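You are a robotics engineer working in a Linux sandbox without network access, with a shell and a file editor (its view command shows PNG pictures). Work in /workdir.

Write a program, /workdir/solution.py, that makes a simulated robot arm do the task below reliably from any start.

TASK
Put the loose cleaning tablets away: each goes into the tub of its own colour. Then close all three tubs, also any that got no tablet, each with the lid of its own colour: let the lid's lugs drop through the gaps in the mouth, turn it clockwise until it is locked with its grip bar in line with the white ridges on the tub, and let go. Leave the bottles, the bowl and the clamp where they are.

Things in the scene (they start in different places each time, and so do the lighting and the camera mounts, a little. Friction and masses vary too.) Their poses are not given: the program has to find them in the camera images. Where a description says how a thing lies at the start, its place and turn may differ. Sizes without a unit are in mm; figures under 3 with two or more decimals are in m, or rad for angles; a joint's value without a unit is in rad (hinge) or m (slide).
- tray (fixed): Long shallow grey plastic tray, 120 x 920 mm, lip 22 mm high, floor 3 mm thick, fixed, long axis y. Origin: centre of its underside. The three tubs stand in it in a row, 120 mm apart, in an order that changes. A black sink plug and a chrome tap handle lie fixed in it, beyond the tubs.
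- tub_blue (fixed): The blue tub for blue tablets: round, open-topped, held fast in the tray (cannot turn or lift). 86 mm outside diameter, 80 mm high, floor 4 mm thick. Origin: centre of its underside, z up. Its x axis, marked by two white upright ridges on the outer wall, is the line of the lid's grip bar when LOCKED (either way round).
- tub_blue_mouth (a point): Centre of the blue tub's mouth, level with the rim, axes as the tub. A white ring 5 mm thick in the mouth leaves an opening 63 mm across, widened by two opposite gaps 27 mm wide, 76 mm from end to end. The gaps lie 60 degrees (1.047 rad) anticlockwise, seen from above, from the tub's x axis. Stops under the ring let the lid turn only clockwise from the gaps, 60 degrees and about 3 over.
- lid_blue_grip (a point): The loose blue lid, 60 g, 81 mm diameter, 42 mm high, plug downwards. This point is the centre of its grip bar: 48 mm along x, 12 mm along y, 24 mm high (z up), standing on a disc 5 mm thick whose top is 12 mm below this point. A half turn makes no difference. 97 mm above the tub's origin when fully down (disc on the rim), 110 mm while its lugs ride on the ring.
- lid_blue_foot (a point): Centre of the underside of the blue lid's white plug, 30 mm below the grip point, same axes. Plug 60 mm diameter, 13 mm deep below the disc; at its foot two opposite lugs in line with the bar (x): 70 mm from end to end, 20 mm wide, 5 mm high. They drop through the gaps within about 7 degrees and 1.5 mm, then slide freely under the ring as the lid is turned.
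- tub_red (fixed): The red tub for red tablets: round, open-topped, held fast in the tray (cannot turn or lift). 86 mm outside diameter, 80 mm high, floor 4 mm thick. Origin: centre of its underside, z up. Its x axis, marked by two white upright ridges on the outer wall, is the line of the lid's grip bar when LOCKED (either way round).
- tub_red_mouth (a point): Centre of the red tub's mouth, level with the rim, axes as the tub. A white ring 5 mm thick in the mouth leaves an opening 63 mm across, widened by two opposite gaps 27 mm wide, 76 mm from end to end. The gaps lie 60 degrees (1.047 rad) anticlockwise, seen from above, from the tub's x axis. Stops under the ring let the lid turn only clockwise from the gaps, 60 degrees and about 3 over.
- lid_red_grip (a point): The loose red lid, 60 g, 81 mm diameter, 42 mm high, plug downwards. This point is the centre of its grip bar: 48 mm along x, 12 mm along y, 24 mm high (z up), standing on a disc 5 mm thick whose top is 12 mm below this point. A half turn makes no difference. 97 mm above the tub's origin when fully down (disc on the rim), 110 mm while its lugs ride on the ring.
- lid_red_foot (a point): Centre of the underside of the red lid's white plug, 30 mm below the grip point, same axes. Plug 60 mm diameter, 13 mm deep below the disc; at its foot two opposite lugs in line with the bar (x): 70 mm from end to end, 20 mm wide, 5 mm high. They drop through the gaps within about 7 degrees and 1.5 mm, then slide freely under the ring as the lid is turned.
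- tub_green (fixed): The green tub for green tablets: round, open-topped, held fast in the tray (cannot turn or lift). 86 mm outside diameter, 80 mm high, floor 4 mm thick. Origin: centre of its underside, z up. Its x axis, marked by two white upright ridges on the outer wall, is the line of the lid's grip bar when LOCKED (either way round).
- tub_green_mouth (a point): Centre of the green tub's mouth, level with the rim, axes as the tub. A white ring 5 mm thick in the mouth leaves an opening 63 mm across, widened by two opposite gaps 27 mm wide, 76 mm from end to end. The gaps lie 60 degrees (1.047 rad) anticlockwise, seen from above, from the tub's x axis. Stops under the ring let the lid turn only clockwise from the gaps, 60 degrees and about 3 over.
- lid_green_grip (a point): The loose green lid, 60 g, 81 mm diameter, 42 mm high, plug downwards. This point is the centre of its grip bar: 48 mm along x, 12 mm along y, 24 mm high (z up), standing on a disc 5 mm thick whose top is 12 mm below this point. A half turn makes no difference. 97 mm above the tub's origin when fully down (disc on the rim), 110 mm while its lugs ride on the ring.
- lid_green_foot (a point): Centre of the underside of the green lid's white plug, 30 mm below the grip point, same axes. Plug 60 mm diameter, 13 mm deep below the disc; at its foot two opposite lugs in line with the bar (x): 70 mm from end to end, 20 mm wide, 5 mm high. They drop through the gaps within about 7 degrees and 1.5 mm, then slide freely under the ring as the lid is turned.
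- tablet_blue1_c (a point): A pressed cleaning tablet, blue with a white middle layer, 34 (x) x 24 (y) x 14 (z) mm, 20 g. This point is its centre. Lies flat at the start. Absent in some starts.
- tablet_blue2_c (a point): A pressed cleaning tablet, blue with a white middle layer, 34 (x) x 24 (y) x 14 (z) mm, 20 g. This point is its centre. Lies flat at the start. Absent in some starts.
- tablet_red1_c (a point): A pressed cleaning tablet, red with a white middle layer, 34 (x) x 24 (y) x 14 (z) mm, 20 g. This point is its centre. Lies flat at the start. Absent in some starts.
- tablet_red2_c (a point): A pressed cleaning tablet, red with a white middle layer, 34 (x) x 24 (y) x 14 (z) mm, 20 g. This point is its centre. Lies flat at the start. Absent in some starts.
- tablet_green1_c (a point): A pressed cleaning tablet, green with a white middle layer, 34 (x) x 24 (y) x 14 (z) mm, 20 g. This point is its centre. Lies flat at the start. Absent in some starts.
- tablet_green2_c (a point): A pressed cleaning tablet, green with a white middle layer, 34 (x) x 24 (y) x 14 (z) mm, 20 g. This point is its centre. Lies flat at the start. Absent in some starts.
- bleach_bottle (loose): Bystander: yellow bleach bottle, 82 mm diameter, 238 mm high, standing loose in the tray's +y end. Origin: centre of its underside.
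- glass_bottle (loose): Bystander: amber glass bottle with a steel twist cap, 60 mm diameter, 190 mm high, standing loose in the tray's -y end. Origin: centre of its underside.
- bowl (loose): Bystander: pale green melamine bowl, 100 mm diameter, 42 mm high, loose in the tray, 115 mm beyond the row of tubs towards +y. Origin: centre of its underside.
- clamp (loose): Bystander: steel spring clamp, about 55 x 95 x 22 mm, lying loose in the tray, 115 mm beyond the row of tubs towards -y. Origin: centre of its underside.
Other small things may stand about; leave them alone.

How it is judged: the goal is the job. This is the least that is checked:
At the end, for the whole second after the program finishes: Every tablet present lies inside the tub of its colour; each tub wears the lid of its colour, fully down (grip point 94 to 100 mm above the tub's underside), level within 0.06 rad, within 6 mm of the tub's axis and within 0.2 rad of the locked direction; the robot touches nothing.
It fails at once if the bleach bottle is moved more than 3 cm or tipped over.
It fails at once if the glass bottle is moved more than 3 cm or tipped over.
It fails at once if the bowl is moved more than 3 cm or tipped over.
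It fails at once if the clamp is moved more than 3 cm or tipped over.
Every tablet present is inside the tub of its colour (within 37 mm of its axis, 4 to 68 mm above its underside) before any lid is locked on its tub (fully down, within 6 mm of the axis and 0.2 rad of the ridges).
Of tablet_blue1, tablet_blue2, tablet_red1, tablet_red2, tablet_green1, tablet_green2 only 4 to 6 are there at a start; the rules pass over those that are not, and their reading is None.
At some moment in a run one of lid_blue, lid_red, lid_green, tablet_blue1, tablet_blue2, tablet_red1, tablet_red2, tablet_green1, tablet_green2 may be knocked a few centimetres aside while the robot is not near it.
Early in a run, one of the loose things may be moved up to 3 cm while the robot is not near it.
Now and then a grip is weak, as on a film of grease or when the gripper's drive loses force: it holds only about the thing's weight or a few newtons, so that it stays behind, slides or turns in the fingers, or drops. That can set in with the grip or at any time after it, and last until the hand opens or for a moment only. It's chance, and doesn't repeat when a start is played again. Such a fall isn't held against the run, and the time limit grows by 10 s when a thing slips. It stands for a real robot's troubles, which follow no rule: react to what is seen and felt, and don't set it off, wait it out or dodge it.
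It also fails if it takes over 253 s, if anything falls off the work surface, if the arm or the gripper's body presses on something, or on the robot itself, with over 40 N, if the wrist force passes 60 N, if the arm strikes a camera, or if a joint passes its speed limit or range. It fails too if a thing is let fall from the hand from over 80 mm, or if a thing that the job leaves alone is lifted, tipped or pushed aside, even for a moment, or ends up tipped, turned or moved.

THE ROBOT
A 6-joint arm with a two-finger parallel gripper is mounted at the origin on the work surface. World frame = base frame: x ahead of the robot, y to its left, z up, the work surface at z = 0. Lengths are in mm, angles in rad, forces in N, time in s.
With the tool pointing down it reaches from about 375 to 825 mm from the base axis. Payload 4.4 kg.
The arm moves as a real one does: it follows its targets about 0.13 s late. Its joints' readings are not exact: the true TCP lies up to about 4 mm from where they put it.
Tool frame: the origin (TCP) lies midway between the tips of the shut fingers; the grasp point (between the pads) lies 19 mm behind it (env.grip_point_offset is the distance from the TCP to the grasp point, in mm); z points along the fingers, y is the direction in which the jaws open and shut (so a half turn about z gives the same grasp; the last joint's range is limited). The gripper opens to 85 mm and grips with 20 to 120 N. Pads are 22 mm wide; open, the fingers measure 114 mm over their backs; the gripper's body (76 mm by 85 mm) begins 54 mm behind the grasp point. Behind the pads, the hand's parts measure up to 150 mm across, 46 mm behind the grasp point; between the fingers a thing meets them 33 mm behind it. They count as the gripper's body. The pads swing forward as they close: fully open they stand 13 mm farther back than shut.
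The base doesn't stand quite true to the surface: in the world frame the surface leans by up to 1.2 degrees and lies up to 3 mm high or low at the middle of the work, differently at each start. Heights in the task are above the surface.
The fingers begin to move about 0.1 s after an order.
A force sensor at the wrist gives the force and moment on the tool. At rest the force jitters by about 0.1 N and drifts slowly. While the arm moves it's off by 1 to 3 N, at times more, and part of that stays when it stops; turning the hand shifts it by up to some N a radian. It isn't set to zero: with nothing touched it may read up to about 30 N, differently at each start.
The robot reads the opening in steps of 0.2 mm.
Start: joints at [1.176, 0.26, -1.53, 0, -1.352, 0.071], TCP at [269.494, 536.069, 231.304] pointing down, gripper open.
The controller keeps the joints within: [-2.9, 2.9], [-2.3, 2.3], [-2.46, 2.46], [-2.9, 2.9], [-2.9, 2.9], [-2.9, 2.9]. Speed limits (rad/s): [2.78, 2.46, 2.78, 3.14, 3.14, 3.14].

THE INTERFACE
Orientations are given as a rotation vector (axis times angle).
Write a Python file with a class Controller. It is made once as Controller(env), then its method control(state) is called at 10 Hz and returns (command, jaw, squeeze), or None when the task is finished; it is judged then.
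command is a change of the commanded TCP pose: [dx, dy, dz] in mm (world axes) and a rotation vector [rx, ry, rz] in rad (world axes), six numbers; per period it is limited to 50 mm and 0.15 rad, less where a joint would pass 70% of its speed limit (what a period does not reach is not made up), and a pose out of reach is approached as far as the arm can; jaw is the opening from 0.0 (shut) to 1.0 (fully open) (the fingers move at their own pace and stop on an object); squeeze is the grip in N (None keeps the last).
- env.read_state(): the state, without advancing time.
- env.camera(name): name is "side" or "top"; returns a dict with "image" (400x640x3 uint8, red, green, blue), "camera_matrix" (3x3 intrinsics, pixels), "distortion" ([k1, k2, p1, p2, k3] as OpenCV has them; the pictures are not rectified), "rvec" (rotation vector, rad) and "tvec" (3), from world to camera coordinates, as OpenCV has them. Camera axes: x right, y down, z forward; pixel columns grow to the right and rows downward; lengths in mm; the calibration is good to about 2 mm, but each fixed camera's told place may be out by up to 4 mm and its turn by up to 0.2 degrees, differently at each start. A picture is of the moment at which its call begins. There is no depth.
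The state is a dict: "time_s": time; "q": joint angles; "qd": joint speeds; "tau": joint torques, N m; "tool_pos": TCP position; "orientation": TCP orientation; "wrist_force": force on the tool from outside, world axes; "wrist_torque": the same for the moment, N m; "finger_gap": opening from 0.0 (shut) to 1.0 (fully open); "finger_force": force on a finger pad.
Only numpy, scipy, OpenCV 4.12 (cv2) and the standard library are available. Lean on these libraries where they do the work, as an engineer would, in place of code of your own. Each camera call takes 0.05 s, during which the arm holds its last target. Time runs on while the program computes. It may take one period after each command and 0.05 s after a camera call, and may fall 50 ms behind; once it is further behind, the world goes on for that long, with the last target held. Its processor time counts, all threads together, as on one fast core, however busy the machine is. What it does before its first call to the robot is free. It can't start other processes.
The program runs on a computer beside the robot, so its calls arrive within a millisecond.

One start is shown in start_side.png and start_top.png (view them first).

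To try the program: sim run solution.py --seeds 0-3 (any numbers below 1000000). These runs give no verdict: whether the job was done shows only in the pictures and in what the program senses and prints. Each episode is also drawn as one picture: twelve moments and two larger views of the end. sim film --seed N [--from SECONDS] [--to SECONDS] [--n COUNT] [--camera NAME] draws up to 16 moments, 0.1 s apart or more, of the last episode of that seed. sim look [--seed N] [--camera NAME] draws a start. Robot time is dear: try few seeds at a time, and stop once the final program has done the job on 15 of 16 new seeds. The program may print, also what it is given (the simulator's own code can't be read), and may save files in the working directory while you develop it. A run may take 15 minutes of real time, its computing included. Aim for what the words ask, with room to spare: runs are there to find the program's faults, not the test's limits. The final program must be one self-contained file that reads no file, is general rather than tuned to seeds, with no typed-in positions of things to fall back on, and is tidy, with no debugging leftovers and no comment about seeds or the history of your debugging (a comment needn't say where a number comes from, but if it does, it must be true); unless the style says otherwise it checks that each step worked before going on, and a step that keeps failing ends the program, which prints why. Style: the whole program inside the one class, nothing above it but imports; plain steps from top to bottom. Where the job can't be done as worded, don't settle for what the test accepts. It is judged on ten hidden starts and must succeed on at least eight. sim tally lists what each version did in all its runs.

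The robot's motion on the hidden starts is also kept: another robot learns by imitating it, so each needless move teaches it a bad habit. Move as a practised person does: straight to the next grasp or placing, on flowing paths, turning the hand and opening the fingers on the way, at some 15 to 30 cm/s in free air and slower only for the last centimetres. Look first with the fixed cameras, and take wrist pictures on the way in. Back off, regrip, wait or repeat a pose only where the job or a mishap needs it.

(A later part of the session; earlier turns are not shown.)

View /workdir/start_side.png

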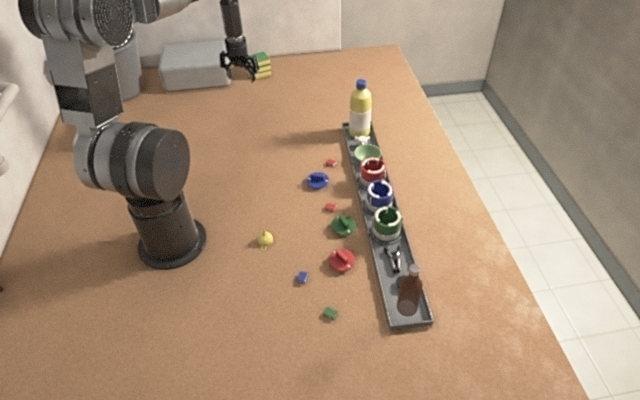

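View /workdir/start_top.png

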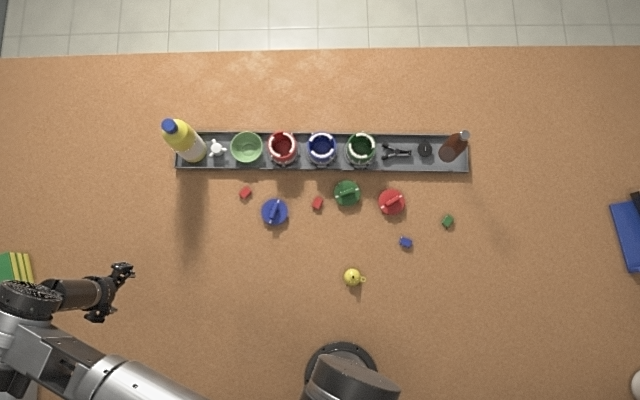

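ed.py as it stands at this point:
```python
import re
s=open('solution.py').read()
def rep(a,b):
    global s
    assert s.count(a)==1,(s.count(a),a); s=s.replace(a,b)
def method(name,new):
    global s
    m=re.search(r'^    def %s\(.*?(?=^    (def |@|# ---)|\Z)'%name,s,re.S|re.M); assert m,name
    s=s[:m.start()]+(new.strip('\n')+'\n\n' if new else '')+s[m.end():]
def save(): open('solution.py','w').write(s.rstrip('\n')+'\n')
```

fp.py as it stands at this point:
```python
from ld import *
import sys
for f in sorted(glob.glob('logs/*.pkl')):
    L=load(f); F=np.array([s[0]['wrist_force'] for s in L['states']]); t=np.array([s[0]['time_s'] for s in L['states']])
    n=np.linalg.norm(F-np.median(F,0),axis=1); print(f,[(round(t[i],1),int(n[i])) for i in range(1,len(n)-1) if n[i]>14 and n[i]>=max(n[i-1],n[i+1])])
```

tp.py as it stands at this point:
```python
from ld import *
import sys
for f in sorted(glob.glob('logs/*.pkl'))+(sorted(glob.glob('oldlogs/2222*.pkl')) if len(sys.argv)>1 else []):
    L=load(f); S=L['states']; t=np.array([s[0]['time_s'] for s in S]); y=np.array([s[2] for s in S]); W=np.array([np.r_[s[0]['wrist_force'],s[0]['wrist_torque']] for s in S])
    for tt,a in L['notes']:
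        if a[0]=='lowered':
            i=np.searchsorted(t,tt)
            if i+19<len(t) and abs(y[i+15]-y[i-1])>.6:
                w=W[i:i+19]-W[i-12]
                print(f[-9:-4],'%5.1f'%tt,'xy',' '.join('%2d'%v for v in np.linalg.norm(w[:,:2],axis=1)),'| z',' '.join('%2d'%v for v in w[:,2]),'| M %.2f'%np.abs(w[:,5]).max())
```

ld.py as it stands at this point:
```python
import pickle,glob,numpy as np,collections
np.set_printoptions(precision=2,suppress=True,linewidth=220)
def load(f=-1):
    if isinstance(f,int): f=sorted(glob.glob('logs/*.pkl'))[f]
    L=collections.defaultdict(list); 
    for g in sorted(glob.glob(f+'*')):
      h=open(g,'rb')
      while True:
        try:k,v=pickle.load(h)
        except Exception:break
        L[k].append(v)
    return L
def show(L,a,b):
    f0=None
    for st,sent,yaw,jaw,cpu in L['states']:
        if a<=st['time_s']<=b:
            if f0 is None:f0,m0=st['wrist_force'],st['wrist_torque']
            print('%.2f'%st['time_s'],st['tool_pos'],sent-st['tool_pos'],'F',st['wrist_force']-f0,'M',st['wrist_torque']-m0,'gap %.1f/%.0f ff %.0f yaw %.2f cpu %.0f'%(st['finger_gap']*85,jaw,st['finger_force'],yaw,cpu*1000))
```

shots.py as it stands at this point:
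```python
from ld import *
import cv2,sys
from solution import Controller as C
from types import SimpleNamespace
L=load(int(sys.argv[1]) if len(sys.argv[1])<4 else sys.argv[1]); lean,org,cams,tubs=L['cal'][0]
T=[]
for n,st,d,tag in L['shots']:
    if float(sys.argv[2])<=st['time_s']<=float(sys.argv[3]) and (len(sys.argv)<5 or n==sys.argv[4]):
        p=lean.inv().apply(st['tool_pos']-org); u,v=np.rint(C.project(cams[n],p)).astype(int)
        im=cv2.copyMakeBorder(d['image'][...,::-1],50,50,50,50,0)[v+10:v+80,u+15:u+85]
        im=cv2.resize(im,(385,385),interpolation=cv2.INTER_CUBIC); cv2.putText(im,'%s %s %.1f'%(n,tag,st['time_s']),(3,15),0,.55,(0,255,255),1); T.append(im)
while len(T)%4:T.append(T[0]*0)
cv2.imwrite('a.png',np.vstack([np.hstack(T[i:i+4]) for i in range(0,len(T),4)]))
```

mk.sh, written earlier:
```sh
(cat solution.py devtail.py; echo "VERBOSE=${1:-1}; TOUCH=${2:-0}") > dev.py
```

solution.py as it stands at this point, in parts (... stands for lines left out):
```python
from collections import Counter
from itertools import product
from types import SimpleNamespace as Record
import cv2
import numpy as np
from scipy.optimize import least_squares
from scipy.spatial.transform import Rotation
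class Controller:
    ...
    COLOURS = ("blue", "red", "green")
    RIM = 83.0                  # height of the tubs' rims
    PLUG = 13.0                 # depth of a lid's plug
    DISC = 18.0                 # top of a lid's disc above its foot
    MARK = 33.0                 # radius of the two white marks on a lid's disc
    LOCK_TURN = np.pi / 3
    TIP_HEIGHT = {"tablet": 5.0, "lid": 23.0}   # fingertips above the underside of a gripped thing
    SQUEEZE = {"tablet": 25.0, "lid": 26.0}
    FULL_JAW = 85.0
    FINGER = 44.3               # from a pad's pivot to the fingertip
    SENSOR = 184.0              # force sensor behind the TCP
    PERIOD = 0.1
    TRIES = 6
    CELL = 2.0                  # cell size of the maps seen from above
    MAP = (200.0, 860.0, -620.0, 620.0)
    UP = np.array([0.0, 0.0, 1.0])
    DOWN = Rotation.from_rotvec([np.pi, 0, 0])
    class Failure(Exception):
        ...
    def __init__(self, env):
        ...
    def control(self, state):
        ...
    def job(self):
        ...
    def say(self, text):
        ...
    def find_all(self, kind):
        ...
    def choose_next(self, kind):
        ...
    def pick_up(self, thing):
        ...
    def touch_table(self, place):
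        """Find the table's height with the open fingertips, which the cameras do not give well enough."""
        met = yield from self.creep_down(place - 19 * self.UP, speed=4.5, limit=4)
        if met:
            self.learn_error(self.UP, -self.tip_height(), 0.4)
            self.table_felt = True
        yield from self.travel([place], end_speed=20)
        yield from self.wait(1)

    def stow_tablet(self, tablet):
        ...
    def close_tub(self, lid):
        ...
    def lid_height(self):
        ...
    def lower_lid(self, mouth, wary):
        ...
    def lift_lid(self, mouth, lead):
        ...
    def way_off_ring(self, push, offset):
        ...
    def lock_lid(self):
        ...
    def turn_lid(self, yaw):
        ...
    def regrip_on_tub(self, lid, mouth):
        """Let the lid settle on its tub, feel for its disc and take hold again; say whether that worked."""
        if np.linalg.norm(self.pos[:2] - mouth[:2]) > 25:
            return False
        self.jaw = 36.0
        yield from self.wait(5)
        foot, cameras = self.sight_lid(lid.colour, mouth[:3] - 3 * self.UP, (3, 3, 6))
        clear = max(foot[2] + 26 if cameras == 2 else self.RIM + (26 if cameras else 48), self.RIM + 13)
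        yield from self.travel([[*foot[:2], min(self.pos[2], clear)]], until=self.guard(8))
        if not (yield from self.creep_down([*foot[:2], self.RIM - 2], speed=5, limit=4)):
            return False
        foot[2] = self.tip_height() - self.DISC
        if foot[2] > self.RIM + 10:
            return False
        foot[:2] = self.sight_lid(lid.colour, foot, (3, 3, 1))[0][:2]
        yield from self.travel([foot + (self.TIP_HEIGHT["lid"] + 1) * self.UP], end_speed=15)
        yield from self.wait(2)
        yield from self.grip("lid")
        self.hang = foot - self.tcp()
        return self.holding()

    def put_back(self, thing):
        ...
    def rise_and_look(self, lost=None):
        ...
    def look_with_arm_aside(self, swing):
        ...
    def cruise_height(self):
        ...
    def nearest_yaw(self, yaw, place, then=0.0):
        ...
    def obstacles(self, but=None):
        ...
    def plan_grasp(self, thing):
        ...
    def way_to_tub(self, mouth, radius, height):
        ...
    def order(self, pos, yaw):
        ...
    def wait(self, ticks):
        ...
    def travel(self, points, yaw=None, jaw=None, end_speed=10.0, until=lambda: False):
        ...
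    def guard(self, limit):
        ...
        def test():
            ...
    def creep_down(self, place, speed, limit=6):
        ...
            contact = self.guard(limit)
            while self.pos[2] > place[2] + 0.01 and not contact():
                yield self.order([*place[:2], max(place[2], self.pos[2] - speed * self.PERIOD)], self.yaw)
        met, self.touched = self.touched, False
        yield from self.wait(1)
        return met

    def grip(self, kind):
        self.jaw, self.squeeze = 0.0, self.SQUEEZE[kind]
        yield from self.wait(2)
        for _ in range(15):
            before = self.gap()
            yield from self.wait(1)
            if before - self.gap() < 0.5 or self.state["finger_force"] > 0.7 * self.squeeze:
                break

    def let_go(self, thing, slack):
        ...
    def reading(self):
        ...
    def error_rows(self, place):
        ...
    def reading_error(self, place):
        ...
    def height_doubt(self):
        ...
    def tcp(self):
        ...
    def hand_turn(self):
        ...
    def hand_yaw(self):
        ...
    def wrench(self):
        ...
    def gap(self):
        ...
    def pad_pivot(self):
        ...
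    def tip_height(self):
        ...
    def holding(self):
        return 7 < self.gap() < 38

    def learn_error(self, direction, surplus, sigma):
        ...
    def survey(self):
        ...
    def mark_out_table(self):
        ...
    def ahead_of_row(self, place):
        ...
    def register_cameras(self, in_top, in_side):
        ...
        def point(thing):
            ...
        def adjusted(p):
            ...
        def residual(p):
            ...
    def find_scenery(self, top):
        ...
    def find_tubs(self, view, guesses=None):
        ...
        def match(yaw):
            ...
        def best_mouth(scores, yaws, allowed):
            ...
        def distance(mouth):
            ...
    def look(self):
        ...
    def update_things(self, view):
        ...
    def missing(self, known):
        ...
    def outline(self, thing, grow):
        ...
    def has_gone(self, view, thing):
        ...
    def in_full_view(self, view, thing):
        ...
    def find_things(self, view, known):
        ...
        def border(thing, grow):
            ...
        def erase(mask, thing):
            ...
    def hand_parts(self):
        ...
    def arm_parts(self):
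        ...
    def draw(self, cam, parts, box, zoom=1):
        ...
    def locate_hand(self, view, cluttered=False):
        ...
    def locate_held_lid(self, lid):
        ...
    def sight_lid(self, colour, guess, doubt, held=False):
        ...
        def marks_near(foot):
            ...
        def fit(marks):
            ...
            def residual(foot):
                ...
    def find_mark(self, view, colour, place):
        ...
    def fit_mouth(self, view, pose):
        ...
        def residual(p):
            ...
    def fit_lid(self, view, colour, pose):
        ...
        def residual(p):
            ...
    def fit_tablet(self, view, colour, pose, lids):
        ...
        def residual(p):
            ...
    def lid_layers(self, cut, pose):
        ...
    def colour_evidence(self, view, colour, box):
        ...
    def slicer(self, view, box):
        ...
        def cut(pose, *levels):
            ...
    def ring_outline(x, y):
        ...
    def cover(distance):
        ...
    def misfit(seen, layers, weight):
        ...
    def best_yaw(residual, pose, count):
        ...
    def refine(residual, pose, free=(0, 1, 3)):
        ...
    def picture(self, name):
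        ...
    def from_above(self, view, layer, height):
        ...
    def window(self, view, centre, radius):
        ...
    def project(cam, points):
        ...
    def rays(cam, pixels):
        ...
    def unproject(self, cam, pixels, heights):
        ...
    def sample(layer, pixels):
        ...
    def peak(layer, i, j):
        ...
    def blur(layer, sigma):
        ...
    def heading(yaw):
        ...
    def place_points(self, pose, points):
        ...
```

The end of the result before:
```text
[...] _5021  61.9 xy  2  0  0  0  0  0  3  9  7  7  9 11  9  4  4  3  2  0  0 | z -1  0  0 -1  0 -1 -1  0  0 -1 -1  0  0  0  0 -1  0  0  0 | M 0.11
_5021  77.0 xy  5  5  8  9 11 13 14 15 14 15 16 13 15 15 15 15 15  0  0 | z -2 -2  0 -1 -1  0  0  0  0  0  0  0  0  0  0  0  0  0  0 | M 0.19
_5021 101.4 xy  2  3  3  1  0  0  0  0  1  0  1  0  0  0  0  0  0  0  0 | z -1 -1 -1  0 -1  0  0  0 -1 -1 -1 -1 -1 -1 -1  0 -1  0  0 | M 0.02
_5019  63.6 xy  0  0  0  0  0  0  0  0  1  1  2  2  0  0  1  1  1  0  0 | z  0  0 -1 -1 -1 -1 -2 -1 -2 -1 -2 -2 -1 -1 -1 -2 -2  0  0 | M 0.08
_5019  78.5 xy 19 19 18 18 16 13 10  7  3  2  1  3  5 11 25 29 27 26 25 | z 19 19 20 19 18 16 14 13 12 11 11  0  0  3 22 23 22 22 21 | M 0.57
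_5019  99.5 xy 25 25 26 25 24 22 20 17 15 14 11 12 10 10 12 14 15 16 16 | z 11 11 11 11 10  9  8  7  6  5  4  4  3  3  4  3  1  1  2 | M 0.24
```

```bash
cd /workdir && cat > e18.py <<'E'
from ed import *
rep('''        foot[:2] = self.sight_lid(lid.colour, foot, (3, 3, 1))[0][:2]
        yield from self.travel([foot + (self.TIP_HEIGHT["lid"] + 1) * self.UP], end_speed=15)
        yield from self.wait(2)
        yield from self.grip("lid")
''','''        seated = foot[2] < self.RIM - self.PLUG + 3
        foot[:2] = mouth[:2] if seated else self.sight_lid(lid.colour, foot, (3, 3, 1))[0][:2]
        # Along the jaws a held lid is centred, so the offset seen there was the reading's error.
        jaws = self.heading(self.yaw + np.pi / 2)
        error = np.clip(self.hang @ jaws, -2.5, 2.5) * jaws
        yield from self.travel([foot - error + self.TIP_HEIGHT["lid"] * self.UP], end_speed=15)
        for _ in range(12):
            if np.linalg.norm(self.tcp() - self.pos) > 1:
                yield from self.wait(1)
        yield from self.grip("lid")
''')
save()
E
python3 e18.py; awk 'length>120{print FILENAME": "FNR}' solution.py; sh mk.sh 1 0; cat dev.py inject.py > inj.py; mv logs/* oldlogs/; sim run inj.py --seeds 19 > out.txt; grep -v -E " (hand|pick tablet|grip tablet|sight) " out.txt; python3 fp.py; python3 tp.py
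```

```text
seed 19: stopped at 111.37 s: the force at the wrist passed 60 N (111.37 s, 0.97 s of it while the program computed)
  peaks (forces smoothed over 0.04 s; joint_speed as a share of its limit): {'wrist_N': 60.03, 'joint_speed': 0.48}
  printed:
    logs/226182_14126.pkl
    0.1 survey [('lb', [381.0, 208.0]), ('tb', [432.0, -90.0]), ('tb', [426.0, 119.0]), ('lr', [434.0, 34.0]), ('tr', [472.0, 217.0]), ('tr', [387.0, -370.0]), ('lg', [510.0, -226.0]), ('tg', [392.0, -204.0]), ('tg', [367.0, 396.0])]
    6.0 touch [0.5] [1.84 1.43 0.97]
    12.8 gone [('tg', [391.8, -203.6, 0.0, 0.2])] new [('tg', [356.9, -220.9, 0.0, 0.2])]
    13.0 s: the blue tablet or a thing near it had been moved
    46.7 CASE 0
    46.7 pick lid red [434.13  34.29   9.     1.06] room 12 open 36
    49.8 grip lid 11.0 31 [433.84  34.65  32.02] [-0.29  0.36  0.02]
    53.4 lowered at ring [0.03 0.3  8.16] h 8.1 F [-4.69  0.24 14.84] nudge [0. 0.]
    53.4 s: the red lid caught on the ring
    58.1 lowered at ring [0.21 0.05 0.49] h -11.6 F [-0.25 -0.27  0.27] nudge [-0.4  -0.02]
    58.1 s: the red lid has slid or tilted in the fingers
    64.2 grip lid 12.2 28 [700.3   44.2   88.56] [-2.16 -1.11 -5.21]
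    64.4 lowered at ring [  0.     0.   -12.23] h -12.2 F [-14.35   9.65  -1.04] nudge [0. 0.]
    66.2 CASE 1
    66.2 pick lid green [ 509.76 -225.63    0.      0.7 ] room 12 open 36
    69.6 grip lid 11.3 31 [ 509.71 -225.38   23.27] [-0.05  0.25  0.27]
    71.6 INJECT [698.01 -75.91 132.82]
    72.3 lowered at ring [ 2.44 -2.41 19.03] h 16.9 F [ 0.28  0.02 -0.53] nudge [0. 0.]
    79.3 grip lid 11.3 30 [695.22 -73.8   94.32] [-0.04  0.08  0.32]
    79.5 lowered at ring [  0.   0. -12.] h -12.0 F [-0.89  0.76  2.02] nudge [0. 0.]
    81.3 CASE 2
    81.3 pick lid blue [381.08 207.8    0.     0.39] room 12 open 36
    85.1 grip lid 11.2 31 [381.32 208.1   23.63] [0.24 0.29 0.63]
    90.6 lowered at ring [0.18 0.21 0.5 ] h 0.4 F [-2.43 -0.09 11.9 ] nudge [3.5 0. ]
    90.6 s: the blue lid caught on the ring
    93.6 lowered at ring [0.51 1.44 0.03] h -0.0 F [-2.27 -0.02 11.81] nudge [ 3.14 -0.17]
    93.6 s: the blue lid has slid or tilted in the fingers
    98.2 grip lid 12.0 25 [ 686.39 -189.25  106.33] [-0.47  0.1  -0.1 ]
    100.5 lowered at ring [0.23 0.58 4.43] h 4.1 F [-3.59  4.83 11.81] nudge [0. 0.]
    100.5 s: the blue lid caught on the ring
    103.7 lowered at ring [0.27 0.8  0.36] h -1.5 F [-3.79  4.5   9.28] nudge [-0.4   0.47]
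    103.7 s: the blue lid has slid or tilted in the fingers
    110.8 grip lid 30.1 28 [ 688.72 -191.22   88.06] [-2.15  2.97 -6.24]
    111.0 lowered at ring [  0.    0.  -11.7] h -11.7 F [-0.04 -0.    0.07] nudge [0. 0.]
seed 19 drawn, picture: /workdir/pics/film_76_19.png
1 run
logs/226182_14126.pkl [(np.float64(5.7), 17), (np.float64(14.6), 15), (np.float64(21.4), 16), (np.float64(28.4), 15), (np.float64(35.8), 14), (np.float64(43.3), 14), (np.float64(49.8), 14), (np.float64(53.4), 15), (np.float64(53.7), 15), (np.float64(62.4), 20), (np.float64(62.9), 16), (np.float64(63.2), 16), (np.float64(63.4), 17), (np.float64(63.6), 16), (np.float64(63.9), 16), (np.float64(64.1), 40), (np.float64(64.5), 33), (np.float64(65.1), 32), (np.float64(66.0), 36), (np.float64(98.4), 20), (np.float64(111.0), 58)]
14126  64.4 xy  6  6  5  6  5  5  5  5  4  4  4  4  8 11 13 14 14  4  4 | z 17 17 16 16 16 16 16 16 15 16 16 16 17 17 17 17 17 -15 -16 | M 0.54
14126  79.5 xy  4  4  2  1  1  2  1  2  2  3  3  3  3  3  3  3  3  2  3 | z -5 -5 -4 -4 -4 -4 -3 -3 -4 -5 -4 -4 -4 -4 -4 -4 -4 -13 -13 | M 0.13
```

```bash
cd /workdir && python3 -c "
from ld import *
L=load('logs/226182_14126.pkl');show(L,61.8,64.8);print();show(L,108.6,111.4)"; grep sight out.txt | tail -8; python3 shots.py logs/226182_14126.pkl 93 112
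```

View /workdir/a.png

```text
61.88 [695.3   41.64  89.46] [-0.17 -0.23 -1.7 ] F [0. 0. 0.] M [0. 0. 0.] gap 36.0/36 ff 0 yaw 0.90 cpu 0
61.98 [695.46  41.66  89.09] [-0.33 -0.24 -1.84] F [0.06 0.18 0.02] M [ 0.   -0.01 -0.  ] gap 36.0/36 ff 0 yaw 0.90 cpu 0
62.08 [695.61  41.67  88.72] [-0.47 -0.24 -1.96] F [ 0.13  0.23 -0.2 ] M [0.   0.   0.01] gap 36.0/36 ff 0 yaw 0.90 cpu 0
62.17 [695.69  41.68  88.27] [-0.54 -0.25 -2.02] F [-0.    0.02  0.03] M [-0. -0. -0.] gap 36.0/36 ff 0 yaw 0.90 cpu 0
62.27 [695.56  41.68  87.83] [-0.47 -0.29  1.98] F [-0.37  1.59 19.49] M [ 0.57  0.33 -0.01] gap 36.0/36 ff 10 yaw 0.90 cpu 0
62.38 [695.57  41.67  87.82] [ 0.16 -0.08  3.79] F [-0.83  1.53 19.9 ] M [ 0.57  0.4  -0.01] gap 36.0/36 ff 10 yaw 0.90 cpu 0
62.48 [695.56  41.68  87.82] [0.72 0.1  5.35] F [-0.8   1.5  19.86] M [ 0.57  0.4  -0.01] gap 36.0/36 ff 10 yaw 0.90 cpu 0
62.58 [695.56  41.67  87.82] [1.13 0.24 6.55] F [-0.74  1.53 19.85] M [ 0.57  0.39 -0.01] gap 36.0/36 ff 10 yaw 0.90 cpu 0
62.67 [695.38  41.65  87.82] [1.31 0.26 6.54] F [ 4.54  1.55 17.  ] M [ 0.52 -0.72 -0.09] gap 36.0/36 ff 9 yaw 0.90 cpu 0
62.77 [694.68  41.55  87.82] [2.02 0.36 6.55] F [ 4.44  0.33 16.08] M [ 0.26 -0.71 -0.02] gap 36.0/36 ff 8 yaw 0.90 cpu 0
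62.88 [694.38  41.52  87.8 ] [2.32 0.39 6.56] F [ 4.62  0.51 16.09] M [ 0.26 -0.72 -0.01] gap 36.0/36 ff 8 yaw 0.90 cpu 0
62.98 [694.31  41.52  87.8 ] [2.39 0.39 6.56] F [ 4.51  0.5  16.02] M [ 0.25 -0.73 -0.02] gap 36.0/36 ff 8 yaw 0.90 cpu 0
63.08 [694.29  41.51  87.8 ] [2.41 0.4  6.56] F [ 4.57  0.38 16.06] M [ 0.26 -0.74 -0.01] gap 36.0/36 ff 8 yaw 0.90 cpu 0
63.17 [694.28  41.51  87.8 ] [2.41 0.4  6.57] F [ 4.7   0.45 16.05] M [ 0.26 -0.74 -0.01] gap 36.0/36 ff 8 yaw 0.90 cpu 0
63.27 [694.3   41.52  87.81] [2.4  0.4  6.55] F [ 4.62  0.46 16.06] M [ 0.26 -0.75 -0.02] gap 36.0/36 ff 8 yaw 0.90 cpu 0
63.38 [694.29  41.52  87.8 ] [2.41 0.39 6.56] F [ 4.66  0.45 16.16] M [ 0.26 -0.74 -0.01] gap 36.0/36 ff 8 yaw 0.90 cpu 0
63.48 [694.29  41.51  87.8 ] [2.41 0.4  6.56] F [ 4.63  0.46 16.03] M [ 0.26 -0.74 -0.02] gap 36.0/36 ff 8 yaw 0.90 cpu 0
63.58 [694.29  41.51  87.8 ] [2.41 0.4  6.56] F [ 4.59  0.48 16.16] M [ 0.26 -0.74 -0.01] gap 36.0/36 ff 8 yaw 0.90 cpu 0
63.67 [694.29  41.52  87.81] [2.41 0.4  6.55] F [ 4.65  0.39 16.09] M [ 0.26 -0.74 -0.02] gap 36.0/36 ff 8 yaw 0.90 cpu 0
63.77 [694.3   41.51  87.81] [2.4  0.4  6.56] F [ 4.58  0.47 16.02] M [ 0.25 -0.74 -0.02] gap 36.0/36 ff 8 yaw 0.90 cpu 0
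63.88 [694.29  41.52  87.8 ] [2.41 0.39 6.56] F [ 4.67  0.44 16.13] M [ 0.25 -0.75 -0.01] gap 36.0/0 ff 8 yaw 0.90 cpu 0
63.98 [694.29  41.52  87.8 ] [2.41 0.39 6.56] F [ 4.64  0.51 16.09] M [ 0.27 -0.74 -0.01] gap 36.0/0 ff 8 yaw 0.90 cpu 0
64.08 [693.79  41.37  88.51] [2.9  0.54 5.85] F [-10.24   5.31  38.82] M [1.31 1.92 0.07] gap 27.1/0 ff 19 yaw 0.90 cpu 0
64.17 [694.61  40.87  89.13] [2.09 1.05 4.58] F [12.25 -8.74 34.39] M [-1.26 -2.11  0.01] gap 12.2/0 ff 28 yaw 0.90 cpu 0
64.28 [694.56  40.92  89.19] [2.15 1.   4.52] F [-2.04  1.04 33.38] M [0.29 0.42 0.04] gap 11.5/0 ff 40 yaw 0.90 cpu 0
64.38 [694.56  40.91  89.2 ] [2.12 1.03 4.51] F [-2.1   0.91 33.35] M [0.28 0.42 0.04] gap 11.5/0 ff 40 yaw 0.88 cpu 0
64.47 [694.56  40.92  89.2 ] [2.05 1.08 4.52] F [-1.99  0.88 33.46] M [0.28 0.43 0.04] gap 11.5/0 ff 40 yaw 0.84 cpu 0
64.58 [694.57  40.91  89.2 ] [1.93 1.2  4.51] F [-1.07  0.82 32.96] M [0.21 0.34 0.35] gap 11.5/0 ff 40 yaw 0.77 cpu 0
64.67 [694.57  40.91  89.2 ] [1.79 1.35 4.52] F [-1.9   0.52 32.33] M [0.19 0.28 0.35] gap 11.5/0 ff 40 yaw 0.68 cpu 0
64.78 [694.57  40.91  89.19] [1.66 1.54 4.53] F [-1.22  0.23 32.66] M [0.17 0.25 0.35] gap 11.5/0 ff 40 yaw 0.57 cpu 0

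108.67 [ 684.96 -194.57   86.32] [-0.14 -0.37 -1.65] F [0. 0. 0.] M [0. 0. 0.] gap 36.0/36 ff 0 yaw 1.04 cpu 0
108.78 [ 684.96 -194.58   85.81] [-0.13 -0.36 -1.64] F [-0.03 -0.2  -0.16] M [-0.   -0.    0.01] gap 36.0/36 ff 0 yaw 1.04 cpu 0
108.88 [ 684.96 -194.58   85.47] [-0.18 -0.4   1.98] F [-1.01  0.96 10.5 ] M [0.29 0.36 0.  ] gap 36.0/36 ff 5 yaw 1.04 cpu 0
108.97 [ 684.96 -194.58   85.44] [-0.06 -1.25  3.79] F [-1.65  0.98 12.31] M [0.36 0.49 0.01] gap 36.0/36 ff 6 yaw 1.04 cpu 0
109.08 [ 684.97 -194.59   85.45] [ 0.04 -1.99  5.31] F [-1.63  0.95 12.37] M [0.35 0.49 0.  ] gap 36.0/36 ff 6 yaw 1.04 cpu 0
109.17 [ 684.96 -194.58   85.45] [ 0.13 -2.56  6.49] F [-1.67  0.9  12.29] M [0.36 0.49 0.02] gap 36.0/36 ff 6 yaw 1.04 cpu 0
109.28 [ 684.97 -194.59   85.46] [ 0.13 -2.55  6.48] F [-1.3   0.85 12.17] M [0.34 0.47 0.01] gap 36.0/36 ff 6 yaw 1.04 cpu 0
109.38 [ 684.49 -194.48   85.44] [ 0.6  -2.66  6.5 ] F [ 2.47 -1.2   8.93] M [-0.1  -0.38 -0.02] gap 36.0/36 ff 5 yaw 1.04 cpu 0
109.47 [ 684.21 -194.41   85.44] [ 0.89 -2.73  6.5 ] F [ 2.37 -0.87  8.31] M [-0.08 -0.36 -0.02] gap 36.0/36 ff 4 yaw 1.04 cpu 0
109.58 [ 684.13 -194.4    85.44] [ 0.96 -2.74  6.5 ] F [ 2.31 -1.01  8.18] M [-0.09 -0.35 -0.01] gap 36.0/36 ff 4 yaw 1.04 cpu 0
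109.67 [ 684.12 -194.39   85.44] [ 0.98 -2.74  6.5 ] F [ 2.27 -1.01  8.16] M [-0.08 -0.35 -0.02] gap 36.0/36 ff 4 yaw 1.04 cpu 0
109.78 [ 684.11 -194.39   85.43] [ 0.98 -2.75  6.51] F [ 2.33 -0.92  8.14] M [-0.08 -0.36 -0.01] gap 36.0/36 ff 4 yaw 1.04 cpu 0
109.88 [ 684.12 -194.38   85.44] [ 0.98 -2.76  6.5 ] F [ 2.36 -0.96  8.11] M [-0.08 -0.36 -0.01] gap 36.0/36 ff 4 yaw 1.04 cpu 0
109.97 [ 684.11 -194.4    85.43] [ 0.99 -2.74  6.51] F [ 2.31 -0.98  8.12] M [-0.08 -0.35 -0.01] gap 36.0/36 ff 4 yaw 1.04 cpu 0
110.08 [ 684.11 -194.39   85.43] [ 0.98 -2.75  6.51] F [ 2.36 -0.97  8.05] M [-0.08 -0.36 -0.01] gap 36.0/36 ff 4 yaw 1.04 cpu 0
110.17 [ 684.11 -194.38   85.43] [ 0.98 -2.76  6.51] F [ 2.32 -0.9   8.26] M [-0.08 -0.36 -0.01] gap 36.0/36 ff 4 yaw 1.04 cpu 0
110.28 [ 684.11 -194.39   85.43] [ 0.98 -2.75  6.51] F [ 2.33 -1.01  8.  ] M [-0.07 -0.36 -0.  ] gap 36.0/36 ff 4 yaw 1.04 cpu 0
110.38 [ 684.11 -194.39   85.43] [ 0.98 -2.75  6.51] F [ 2.33 -0.99  8.05] M [-0.08 -0.36 -0.02] gap 36.0/36 ff 4 yaw 1.04 cpu 0
110.47 [ 684.11 -194.39   85.43] [ 0.99 -2.74  6.51] F [ 2.27 -0.97  8.01] M [-0.08 -0.36 -0.01] gap 36.0/0 ff 4 yaw 1.04 cpu 0
110.58 [ 684.12 -194.39   85.44] [ 0.98 -2.75  6.5 ] F [ 2.26 -1.04  8.1 ] M [-0.08 -0.37 -0.  ] gap 36.0/0 ff 4 yaw 1.04 cpu 1
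110.67 [ 683.04 -194.08   85.73] [ 2.06 -3.06  6.21] F [-11.32  10.62  54.81] M [ 2.35  2.3  -0.01] gap 30.1/0 ff 27 yaw 1.04 cpu 0
110.78 [ 683.04 -194.08   85.73] [ 2.07 -3.05  5.56] F [-11.14  10.75  56.08] M [ 2.37  2.26 -0.01] gap 30.1/0 ff 28 yaw 1.04 cpu 0
110.88 [ 683.03 -194.08   85.72] [ 2.07 -3.05  5.57] F [-11.13  10.79  56.12] M [ 2.36  2.26 -0.01] gap 30.1/0 ff 28 yaw 1.04 cpu 0
110.97 [ 683.03 -194.08   85.72] [ 2.09 -3.06  5.57] F [-11.19  10.75  56.15] M [ 2.37  2.25 -0.02] gap 30.1/0 ff 28 yaw 1.02 cpu 0
111.08 [ 683.03 -194.08   85.72] [ 2.14 -3.1   5.57] F [-11.16  10.81  56.14] M [ 2.36  2.25 -0.01] gap 30.1/0 ff 28 yaw 0.98 cpu 0
111.17 [ 683.07 -194.12   85.73] [ 2.2  -3.11  5.56] F [-7.66  7.86 54.45] M [1.81 1.55 0.44] gap 30.1/0 ff 27 yaw 0.91 cpu 0
111.28 [ 683.09 -194.16   85.75] [ 2.31 -3.25  5.54] F [-7.09  4.43 54.46] M [1.1  1.34 0.65] gap 29.8/0 ff 27 yaw 0.82 cpu 0
    90.6 sight blue x-1x-1 [ 4.13  1.15 -0.01] vs tcp [ -0.17  -2.45 -24.01] yaw 1.036 e [4.49 1.92 2.54]
    91.2 sight blue x-1x-1 [-0.44  2.   10.6 ] vs tcp [ -0.31  -2.82 -24.  ] yaw 1.035 e [4.48 1.91 2.53]
    94.1 sight blue x-1x-1 [-0.07  2.03 -4.54] vs tcp [ -3.87  -1.14 -28.46] yaw 1.035 e [4.49 1.92 2.54]
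    96.3 sight blue x-1x-1 [-2.82  4.13  0.31] vs tcp [ -2.73   2.18 -16.59] yaw 1.035 e [4.48 1.91 2.53]
    98.7 sight blue x-1x-1 [-5.86  4.47 11.63] vs tcp [ -2.01  -0.64 -23.09] yaw 1.036 e [4.48 1.9  2.52]
    100.5 sight blue x-1x-1 [3.21 0.68 0.17] vs tcp [  0.95  -0.7  -27.03] yaw 1.035 e [4.49 1.91 2.54]
    101.1 sight blue x-1x-1 [-2.1   1.04 11.58] vs tcp [ -1.01  -1.29 -27.13] yaw 1.036 e [4.48 1.9  2.53]
    104.2 sight blue x-1x-1 [-0.2   2.01 -4.67] vs tcp [ -0.93  -0.55 -30.26] yaw 1.035 e [4.48 1.91 2.53]
```

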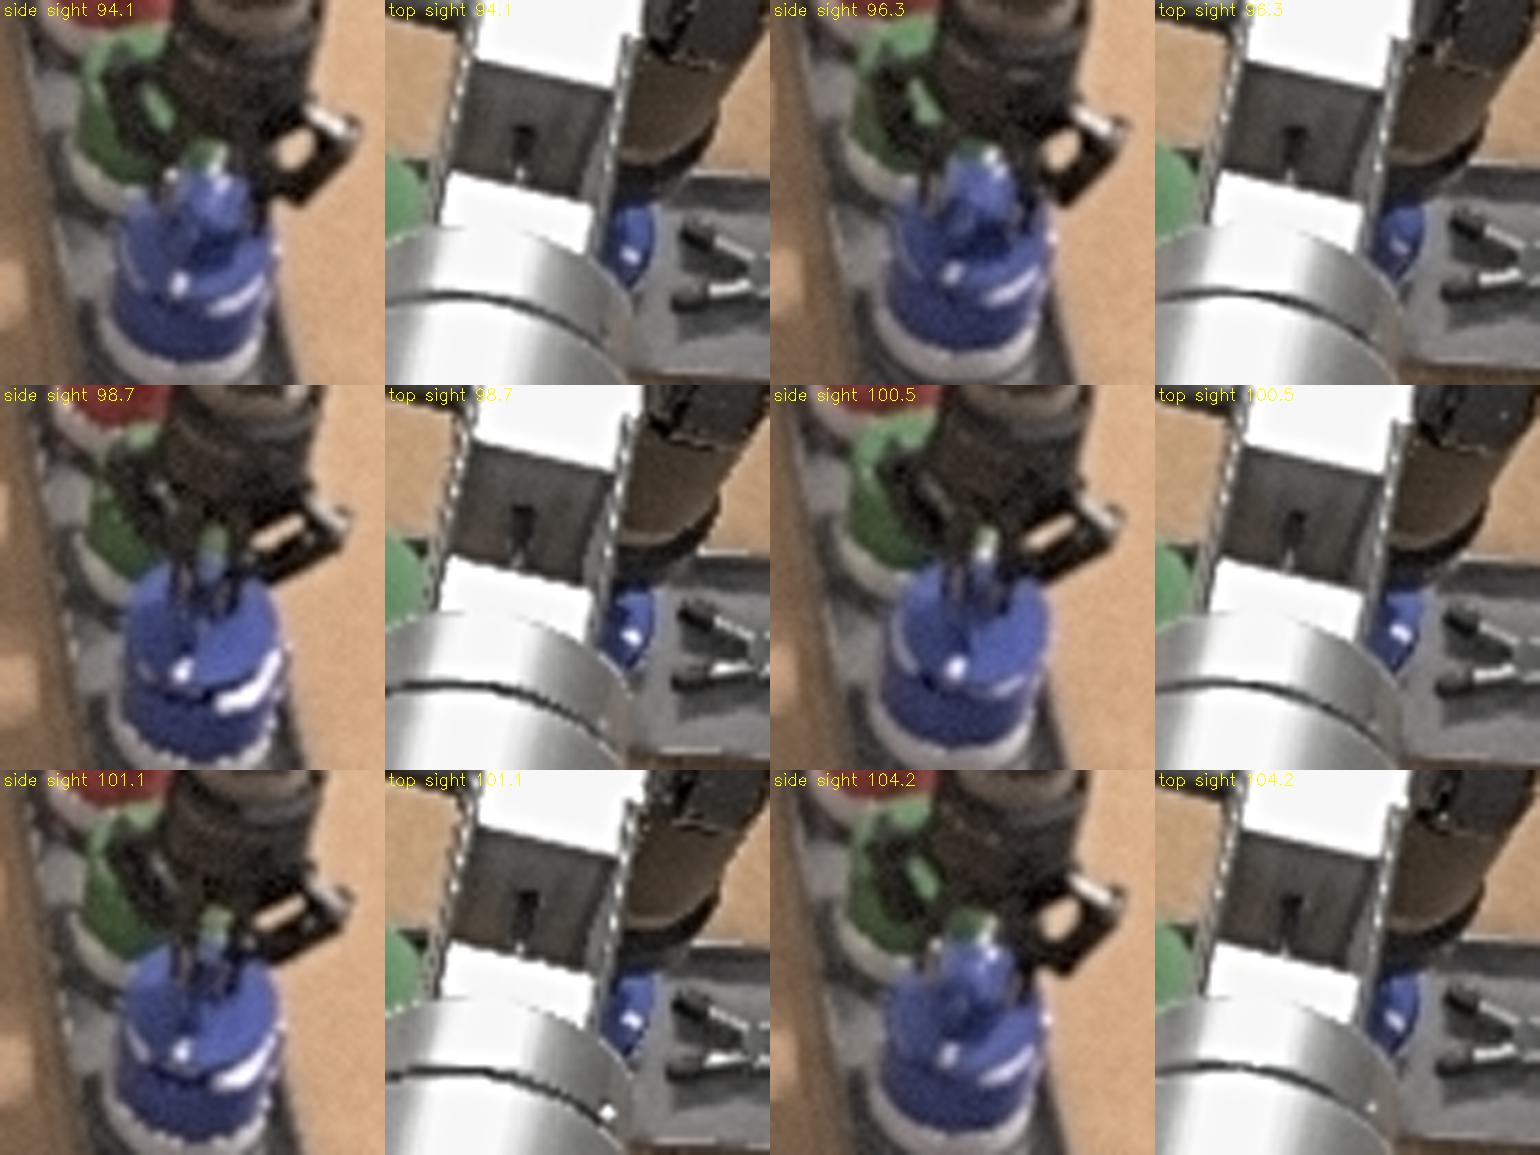

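```bash
cd /workdir && cat > e19.py <<'E'
from ed import *
rep('''        yield from self.travel([foot - error + self.TIP_HEIGHT["lid"] * self.UP], end_speed=15)
        for _ in range(12):
            if np.linalg.norm(self.tcp() - self.pos) > 1:
                yield from self.wait(1)
''','''        yield from self.ease_up(foot - error + self.TIP_HEIGHT["lid"] * self.UP)
''')
rep('''        yield from self.travel([place], end_speed=20)
        yield from self.wait(1)
''','''        yield from self.ease_up(place)
''')
rep('''    def grip(self, kind):
        self.jaw, self.squeeze = 0.0, self.SQUEEZE[kind]
''','''    def ease_up(self, place):
        """Lift the fingertips a little off what they have touched. A joint that sticks is given a short push."""
        yield from self.travel([place], end_speed=20)
        for push in (5, 8, 11, 14, 17):
            for _ in range(3):
                yield from self.wait(1)
                if self.tcp()[2] > place[2] - 2:
                    return
            yield self.order(place + push * self.UP, self.yaw)
            self.pos = place.copy()
        raise self.Failure("the arm does not rise")

    def grip(self, kind):
        self.jaw, self.squeeze, self.widest = 0.0, self.SQUEEZE[kind], self.WIDEST[kind]
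''')
rep("        return 7 < self.gap() < 38","        return 7 < self.gap() < self.widest")
rep('''    FULL_JAW = 85.0
''','''    WIDEST = {"tablet": 38.0, "lid": 17.0}      # the widest finger gap that still is a grip
    FULL_JAW = 85.0
''')
save()
E
python3 e19.py; sh mk.sh 1 0; cat dev.py inject.py > inj.py; mv logs/* oldlogs/; sim run inj.py --seeds 19,20 > out.txt; grep -v -E " (hand|pick tablet|sight) " out.txt; python3 fp.py; python3 tp.py
```

```text
seed 19: ran (110.07 s, 0.97 s of it while the program computed)
  peaks (forces smoothed over 0.04 s; joint_speed as a share of its limit): {'wrist_N': 16.79, 'joint_speed': 0.48}
  printed:
    logs/226403_19581.pkl
    0.1 survey [('lb', [381.0, 208.0]), ('tb', [432.0, -90.0]), ('tb', [426.0, 119.0]), ('lr', [434.0, 34.0]), ('tr', [472.0, 217.0]), ('tr', [387.0, -370.0]), ('lg', [510.0, -226.0]), ('tg', [392.0, -204.0]), ('tg', [367.0, 396.0])]
    6.2 touch [0.53] [1.86 1.4  0.96]
    6.5 grip tablet 23.0 28 [366.52 394.91   4.94] [-0.58 -0.77 -0.06]
    13.0 gone [('tg', [391.8, -203.6, 0.0, 0.2])] new [('tg', [356.9, -220.8, 0.0, 0.2])]
    13.2 s: the blue tablet or a thing near it had been moved
    14.8 grip tablet 23.0 29 [432.01 -89.52   5.23] [-0.19 -0.01  0.23]
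    21.6 grip tablet 23.0 29 [ 357.06 -220.57    5.58] [0.15 0.26 0.58]
    28.6 grip tablet 23.0 29 [425.84 119.55   5.59] [0.24 0.1  0.59]
    36.0 grip tablet 23.0 28 [ 387.32 -370.05    5.2 ] [-0.05  0.42  0.2 ]
    43.5 grip tablet 23.0 28 [472.26 217.13   5.29] [-0.02  0.25  0.29]
    46.9 CASE 0
    46.9 pick lid red [434.13  34.29   9.     1.06] room 12 open 36
    50.0 grip lid 11.0 31 [433.85  34.65  32.03] [-0.28  0.36  0.03]
    53.6 lowered at ring [0.03 0.34 8.15] h 8.0 F [-4.43  0.39 14.66] nudge [0. 0.]
    53.6 s: the red lid caught on the ring
    58.3 lowered at ring [0.21 0.07 0.49] h -11.6 F [-0.18 -0.06  0.01] nudge [-0.4   0.01]
    58.3 s: the red lid has slid or tilted in the fingers
    64.3 grip lid 11.2 30 [704.77  46.39 100.47] [2.28 1.1  6.68]
    64.5 lowered at ring [  0.     0.   -12.21] h -12.2 F [-0.33  0.35 -0.94] nudge [0. 0.]
    64.5 s: the red lid has slid or tilted in the fingers
    69.6 grip lid 11.2 29 [703.48  45.16  97.73] [0.14 0.56 3.92]
    69.8 lowered at ring [  0.     0.   -12.19] h -12.2 F [-3.07 -8.8   0.77] nudge [0. 0.]
    71.9 CASE 1
    71.9 pick lid green [ 509.76 -225.63    0.      0.7 ] room 12 open 36
    75.2 grip lid 11.3 31 [ 509.68 -225.32   23.18] [-0.08  0.31  0.18]
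    77.2 INJECT [698.08 -75.25 132.71]
    77.5 lowered at ring [ 3.62 -3.51 26.67] h 26.7 F [-0.09 -0.06  0.43] nudge [0. 0.]
    85.0 grip lid 11.2 32 [694.84 -73.38  97.39] [-0.59  0.58  3.41]
    85.2 lowered at ring [  0.     0.   -12.02] h -11.3 F [ 1.34 -0.51 -6.12] nudge [0. 0.]
    87.0 CASE 2
    87.0 pick lid blue [381.08 207.8    0.     0.39] room 12 open 36
    90.8 grip lid 11.2 31 [381.37 208.1   23.67] [0.29 0.29 0.67]
    96.3 lowered at ring [0.17 0.16 0.47] h 0.4 F [-2.5  -0.53 11.66] nudge [3.5 0. ]
    96.3 s: the blue lid caught on the ring
    99.3 lowered at ring [0.18 0.58 0.37] h -0.1 F [-3.64  1.46 12.86] nudge [ 3.16 -0.21]
    99.3 s: the blue lid has slid or tilted in the fingers
    105.5 grip lid 11.3 30 [ 690.6  -192.57   93.9 ] [ 0.09  1.41 -0.38]
    105.7 lowered at ring [  0.     0.   -11.72] h -11.6 F [ 0.12  0.34 -4.11] nudge [0. 0.]
    108.7 s: done: the tablets are put away and the three lids are locked
seed 20: ran (101.51 s, 0.96 s of it while the program computed)
  peaks (forces smoothed over 0.04 s; joint_speed as a share of its limit): {'wrist_N': 20.97, 'joint_speed': 0.53}
  printed:
    logs/226404_19580.pkl
    0.1 survey [('lb', [458.0, 225.0]), ('tb', [458.0, 320.0]), ('tb', [504.0, -124.0]), ('lr', [455.0, 3.0]), ('tr', [431.0, -101.0]), ('tr', [488.0, -331.0]), ('lg', [480.0, -218.0]), ('tg', [506.0, 104.0]), ('tg', [436.0, 97.0])]
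    7.0 touch [2.22] [ 1.5  -0.92 -0.57]
    7.3 grip tablet 23.0 27 [458.21 319.96   5.6 ] [0.24 0.15 0.6 ]
    11.0 gone [('lr', [454.9, 3.1, 0.0, 0.1])] new [('lr', [435.4, -6.9, 0.0, 0.1])]
    14.0 grip tablet 23.0 28 [505.92 104.1    5.01] [-0.23  0.16  0.01]
    20.0 grip tablet 23.0 28 [ 503.46 -123.36    5.02] [-0.22  0.58  0.02]
    26.1 grip tablet 23.0 28 [436.16  97.22   5.45] [0.04 0.28 0.45]
    32.5 grip tablet 23.0 28 [ 430.83 -100.2     5.49] [0.2  0.86 0.49]
    40.0 grip tablet 23.0 28 [ 487.9  -330.49    5.21] [-0.41  0.37  0.21]
    44.2 CASE 0
    44.2 pick lid blue [458.33 225.23   9.     0.86] room 12 open 36
    47.6 grip lid 11.0 30 [458.18 225.32  32.01] [-0.15  0.09  0.01]
    51.4 lowered at ring [0.67 0.44 7.44] h 7.3 F [-4.47  0.2  14.18] nudge [0. 0.]
    51.4 s: the blue lid caught on the ring
    56.1 lowered at ring [0.16 0.33 0.45] h -11.5 F [ 0.3  -0.49  1.04] nudge [-0.4  0. ]
    56.1 s: the blue lid has slid or tilted in the fingers
    61.7 grip lid 11.2 31 [648.44  -6.34  96.87] [0.9  0.26 4.77]
    61.9 lowered at ring [  0.    0.  -13.9] h -13.9 F [ 0.05 -0.34 -1.11] nudge [0. 0.]
    63.7 CASE 1
    63.7 pick lid red [435.4   -6.88   0.     0.13] room 12 open 36
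    66.7 grip lid 11.2 31 [435.58  -6.54  23.57] [0.18 0.34 0.57]
    68.7 INJECT [649.39 110.84 133.26]
    69.0 lowered at ring [ 1.62 -2.57 26.24] h 26.1 F [-0.06  0.44  0.42] nudge [0. 0.]
    76.9 grip lid 11.2 30 [649.42 114.19  96.82] [0.99 0.47 4.8 ]
    77.1 lowered at ring [  0.     0.   -13.97] h -14.0 F [-0.62 -0.35 -1.35] nudge [0. 0.]
    78.9 CASE 2
    78.9 pick lid green [ 479.96 -218.02    0.      2.92] room 12 open 36
    82.4 grip lid 11.2 31 [ 480.15 -217.61   23.47] [0.18 0.41 0.47]
    87.6 lowered at ring [0.15 0.13 0.2 ] h -1.3 F [-4.4   0.26 16.54] nudge [3.5 0. ]
    87.6 s: the green lid caught on the ring
    90.6 lowered at ring [0.25 0.49 0.05] h 0.0 F [-3.47  0.17 14.53] nudge [ 3.14 -0.18]
    90.6 s: the green lid has slid or tilted in the fingers
    96.9 grip lid 11.3 29 [ 648.49 -126.2    92.02] [-0.98  0.19 -0.23]
    97.1 lowered at ring [  0.     0.   -13.75] h -12.2 F [-2.13 -0.12 -6.32] nudge [0. 0.]
    100.1 s: done: the tablets are put away and the three lids are locked
seed 19 drawn, picture: /workdir/pics/film_78_19.png
seed 20 drawn, picture: /workdir/pics/film_78_20.png
2 run
logs/226403_19581.pkl [(np.float64(5.7), 16), (np.float64(14.8), 15), (np.float64(21.6), 16), (np.float64(28.6), 15), (np.float64(36.0), 14), (np.float64(43.6), 14), (np.float64(50.0), 15), (np.float64(53.6), 14), (np.float64(62.7), 14), (np.float64(69.6), 21), (np.float64(90.8), 14)]
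logs/226404_19580.pkl [(np.float64(6.5), 14), (np.float64(26.1), 15), (np.float64(32.5), 16), (np.float64(51.4), 14), (np.float64(60.3), 21), (np.float64(60.5), 21), (np.float64(75.6), 15), (np.float64(82.4), 14), (np.float64(87.6), 17), (np.float64(87.9), 17), (np.float64(90.6), 14)]
19581  69.8 xy 11 11 10  9  5  2  1  2  1  2  3  1  1  1  1  2  2  1  2 | z  4  4  1  1  1  0  0  2  1  1  1  0  1 -5 -8 -8 -8 -8 -8 | M 0.24
19581  85.2 xy  3  3  3  3  3  3  3  2  3  3  3  2  2  3  2  2  2  2  2 | z -11 -11 -11 -11 -10 -11 -11 -11 -11 -11 -11 -11 -11 -11 -11 -11 -11 -10 -10 | M 0.11
19581 105.7 xy  1  1  1  1  2  1  0  1  1  1  1  1  1  1  2  1  1  2  1 | z -11 -10 -10 -11 -10 -11 -11 -11 -10 -10 -11 -11 -11 -11 -11 -11 -10 -10 -10 | M 0.05
19580  61.9 xy  7  5  3  5  4  4  3  4  4  4  4  3  3  3  3  3  3  3  3 | z -6 -6 -8 -7 -7 -6 -7 -7 -7 -6 -7 -7 -7 -7 -7 -6 -6 -16 -17 | M 0.26
19580  77.1 xy  6  2  2  4  4  3  3  3  3  3  7  4  3  3  3  3  3  3  3 | z  0 -2 -2 -1 -1 -1 -1  0 -1  0 -9 -11 -11 -11 -11 -11 -12 -11 -11 | M 0.15
19580  97.1 xy  1  0  2  1  1  1  2  2  2  2  2  2  3  2  2  2  2  2  2 | z -12 -13 -12 -13 -13 -13 -13 -13 -12 -13 -12 -12 -13 -13 -13 -13 -13 -12 -12 | M 0.17
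```

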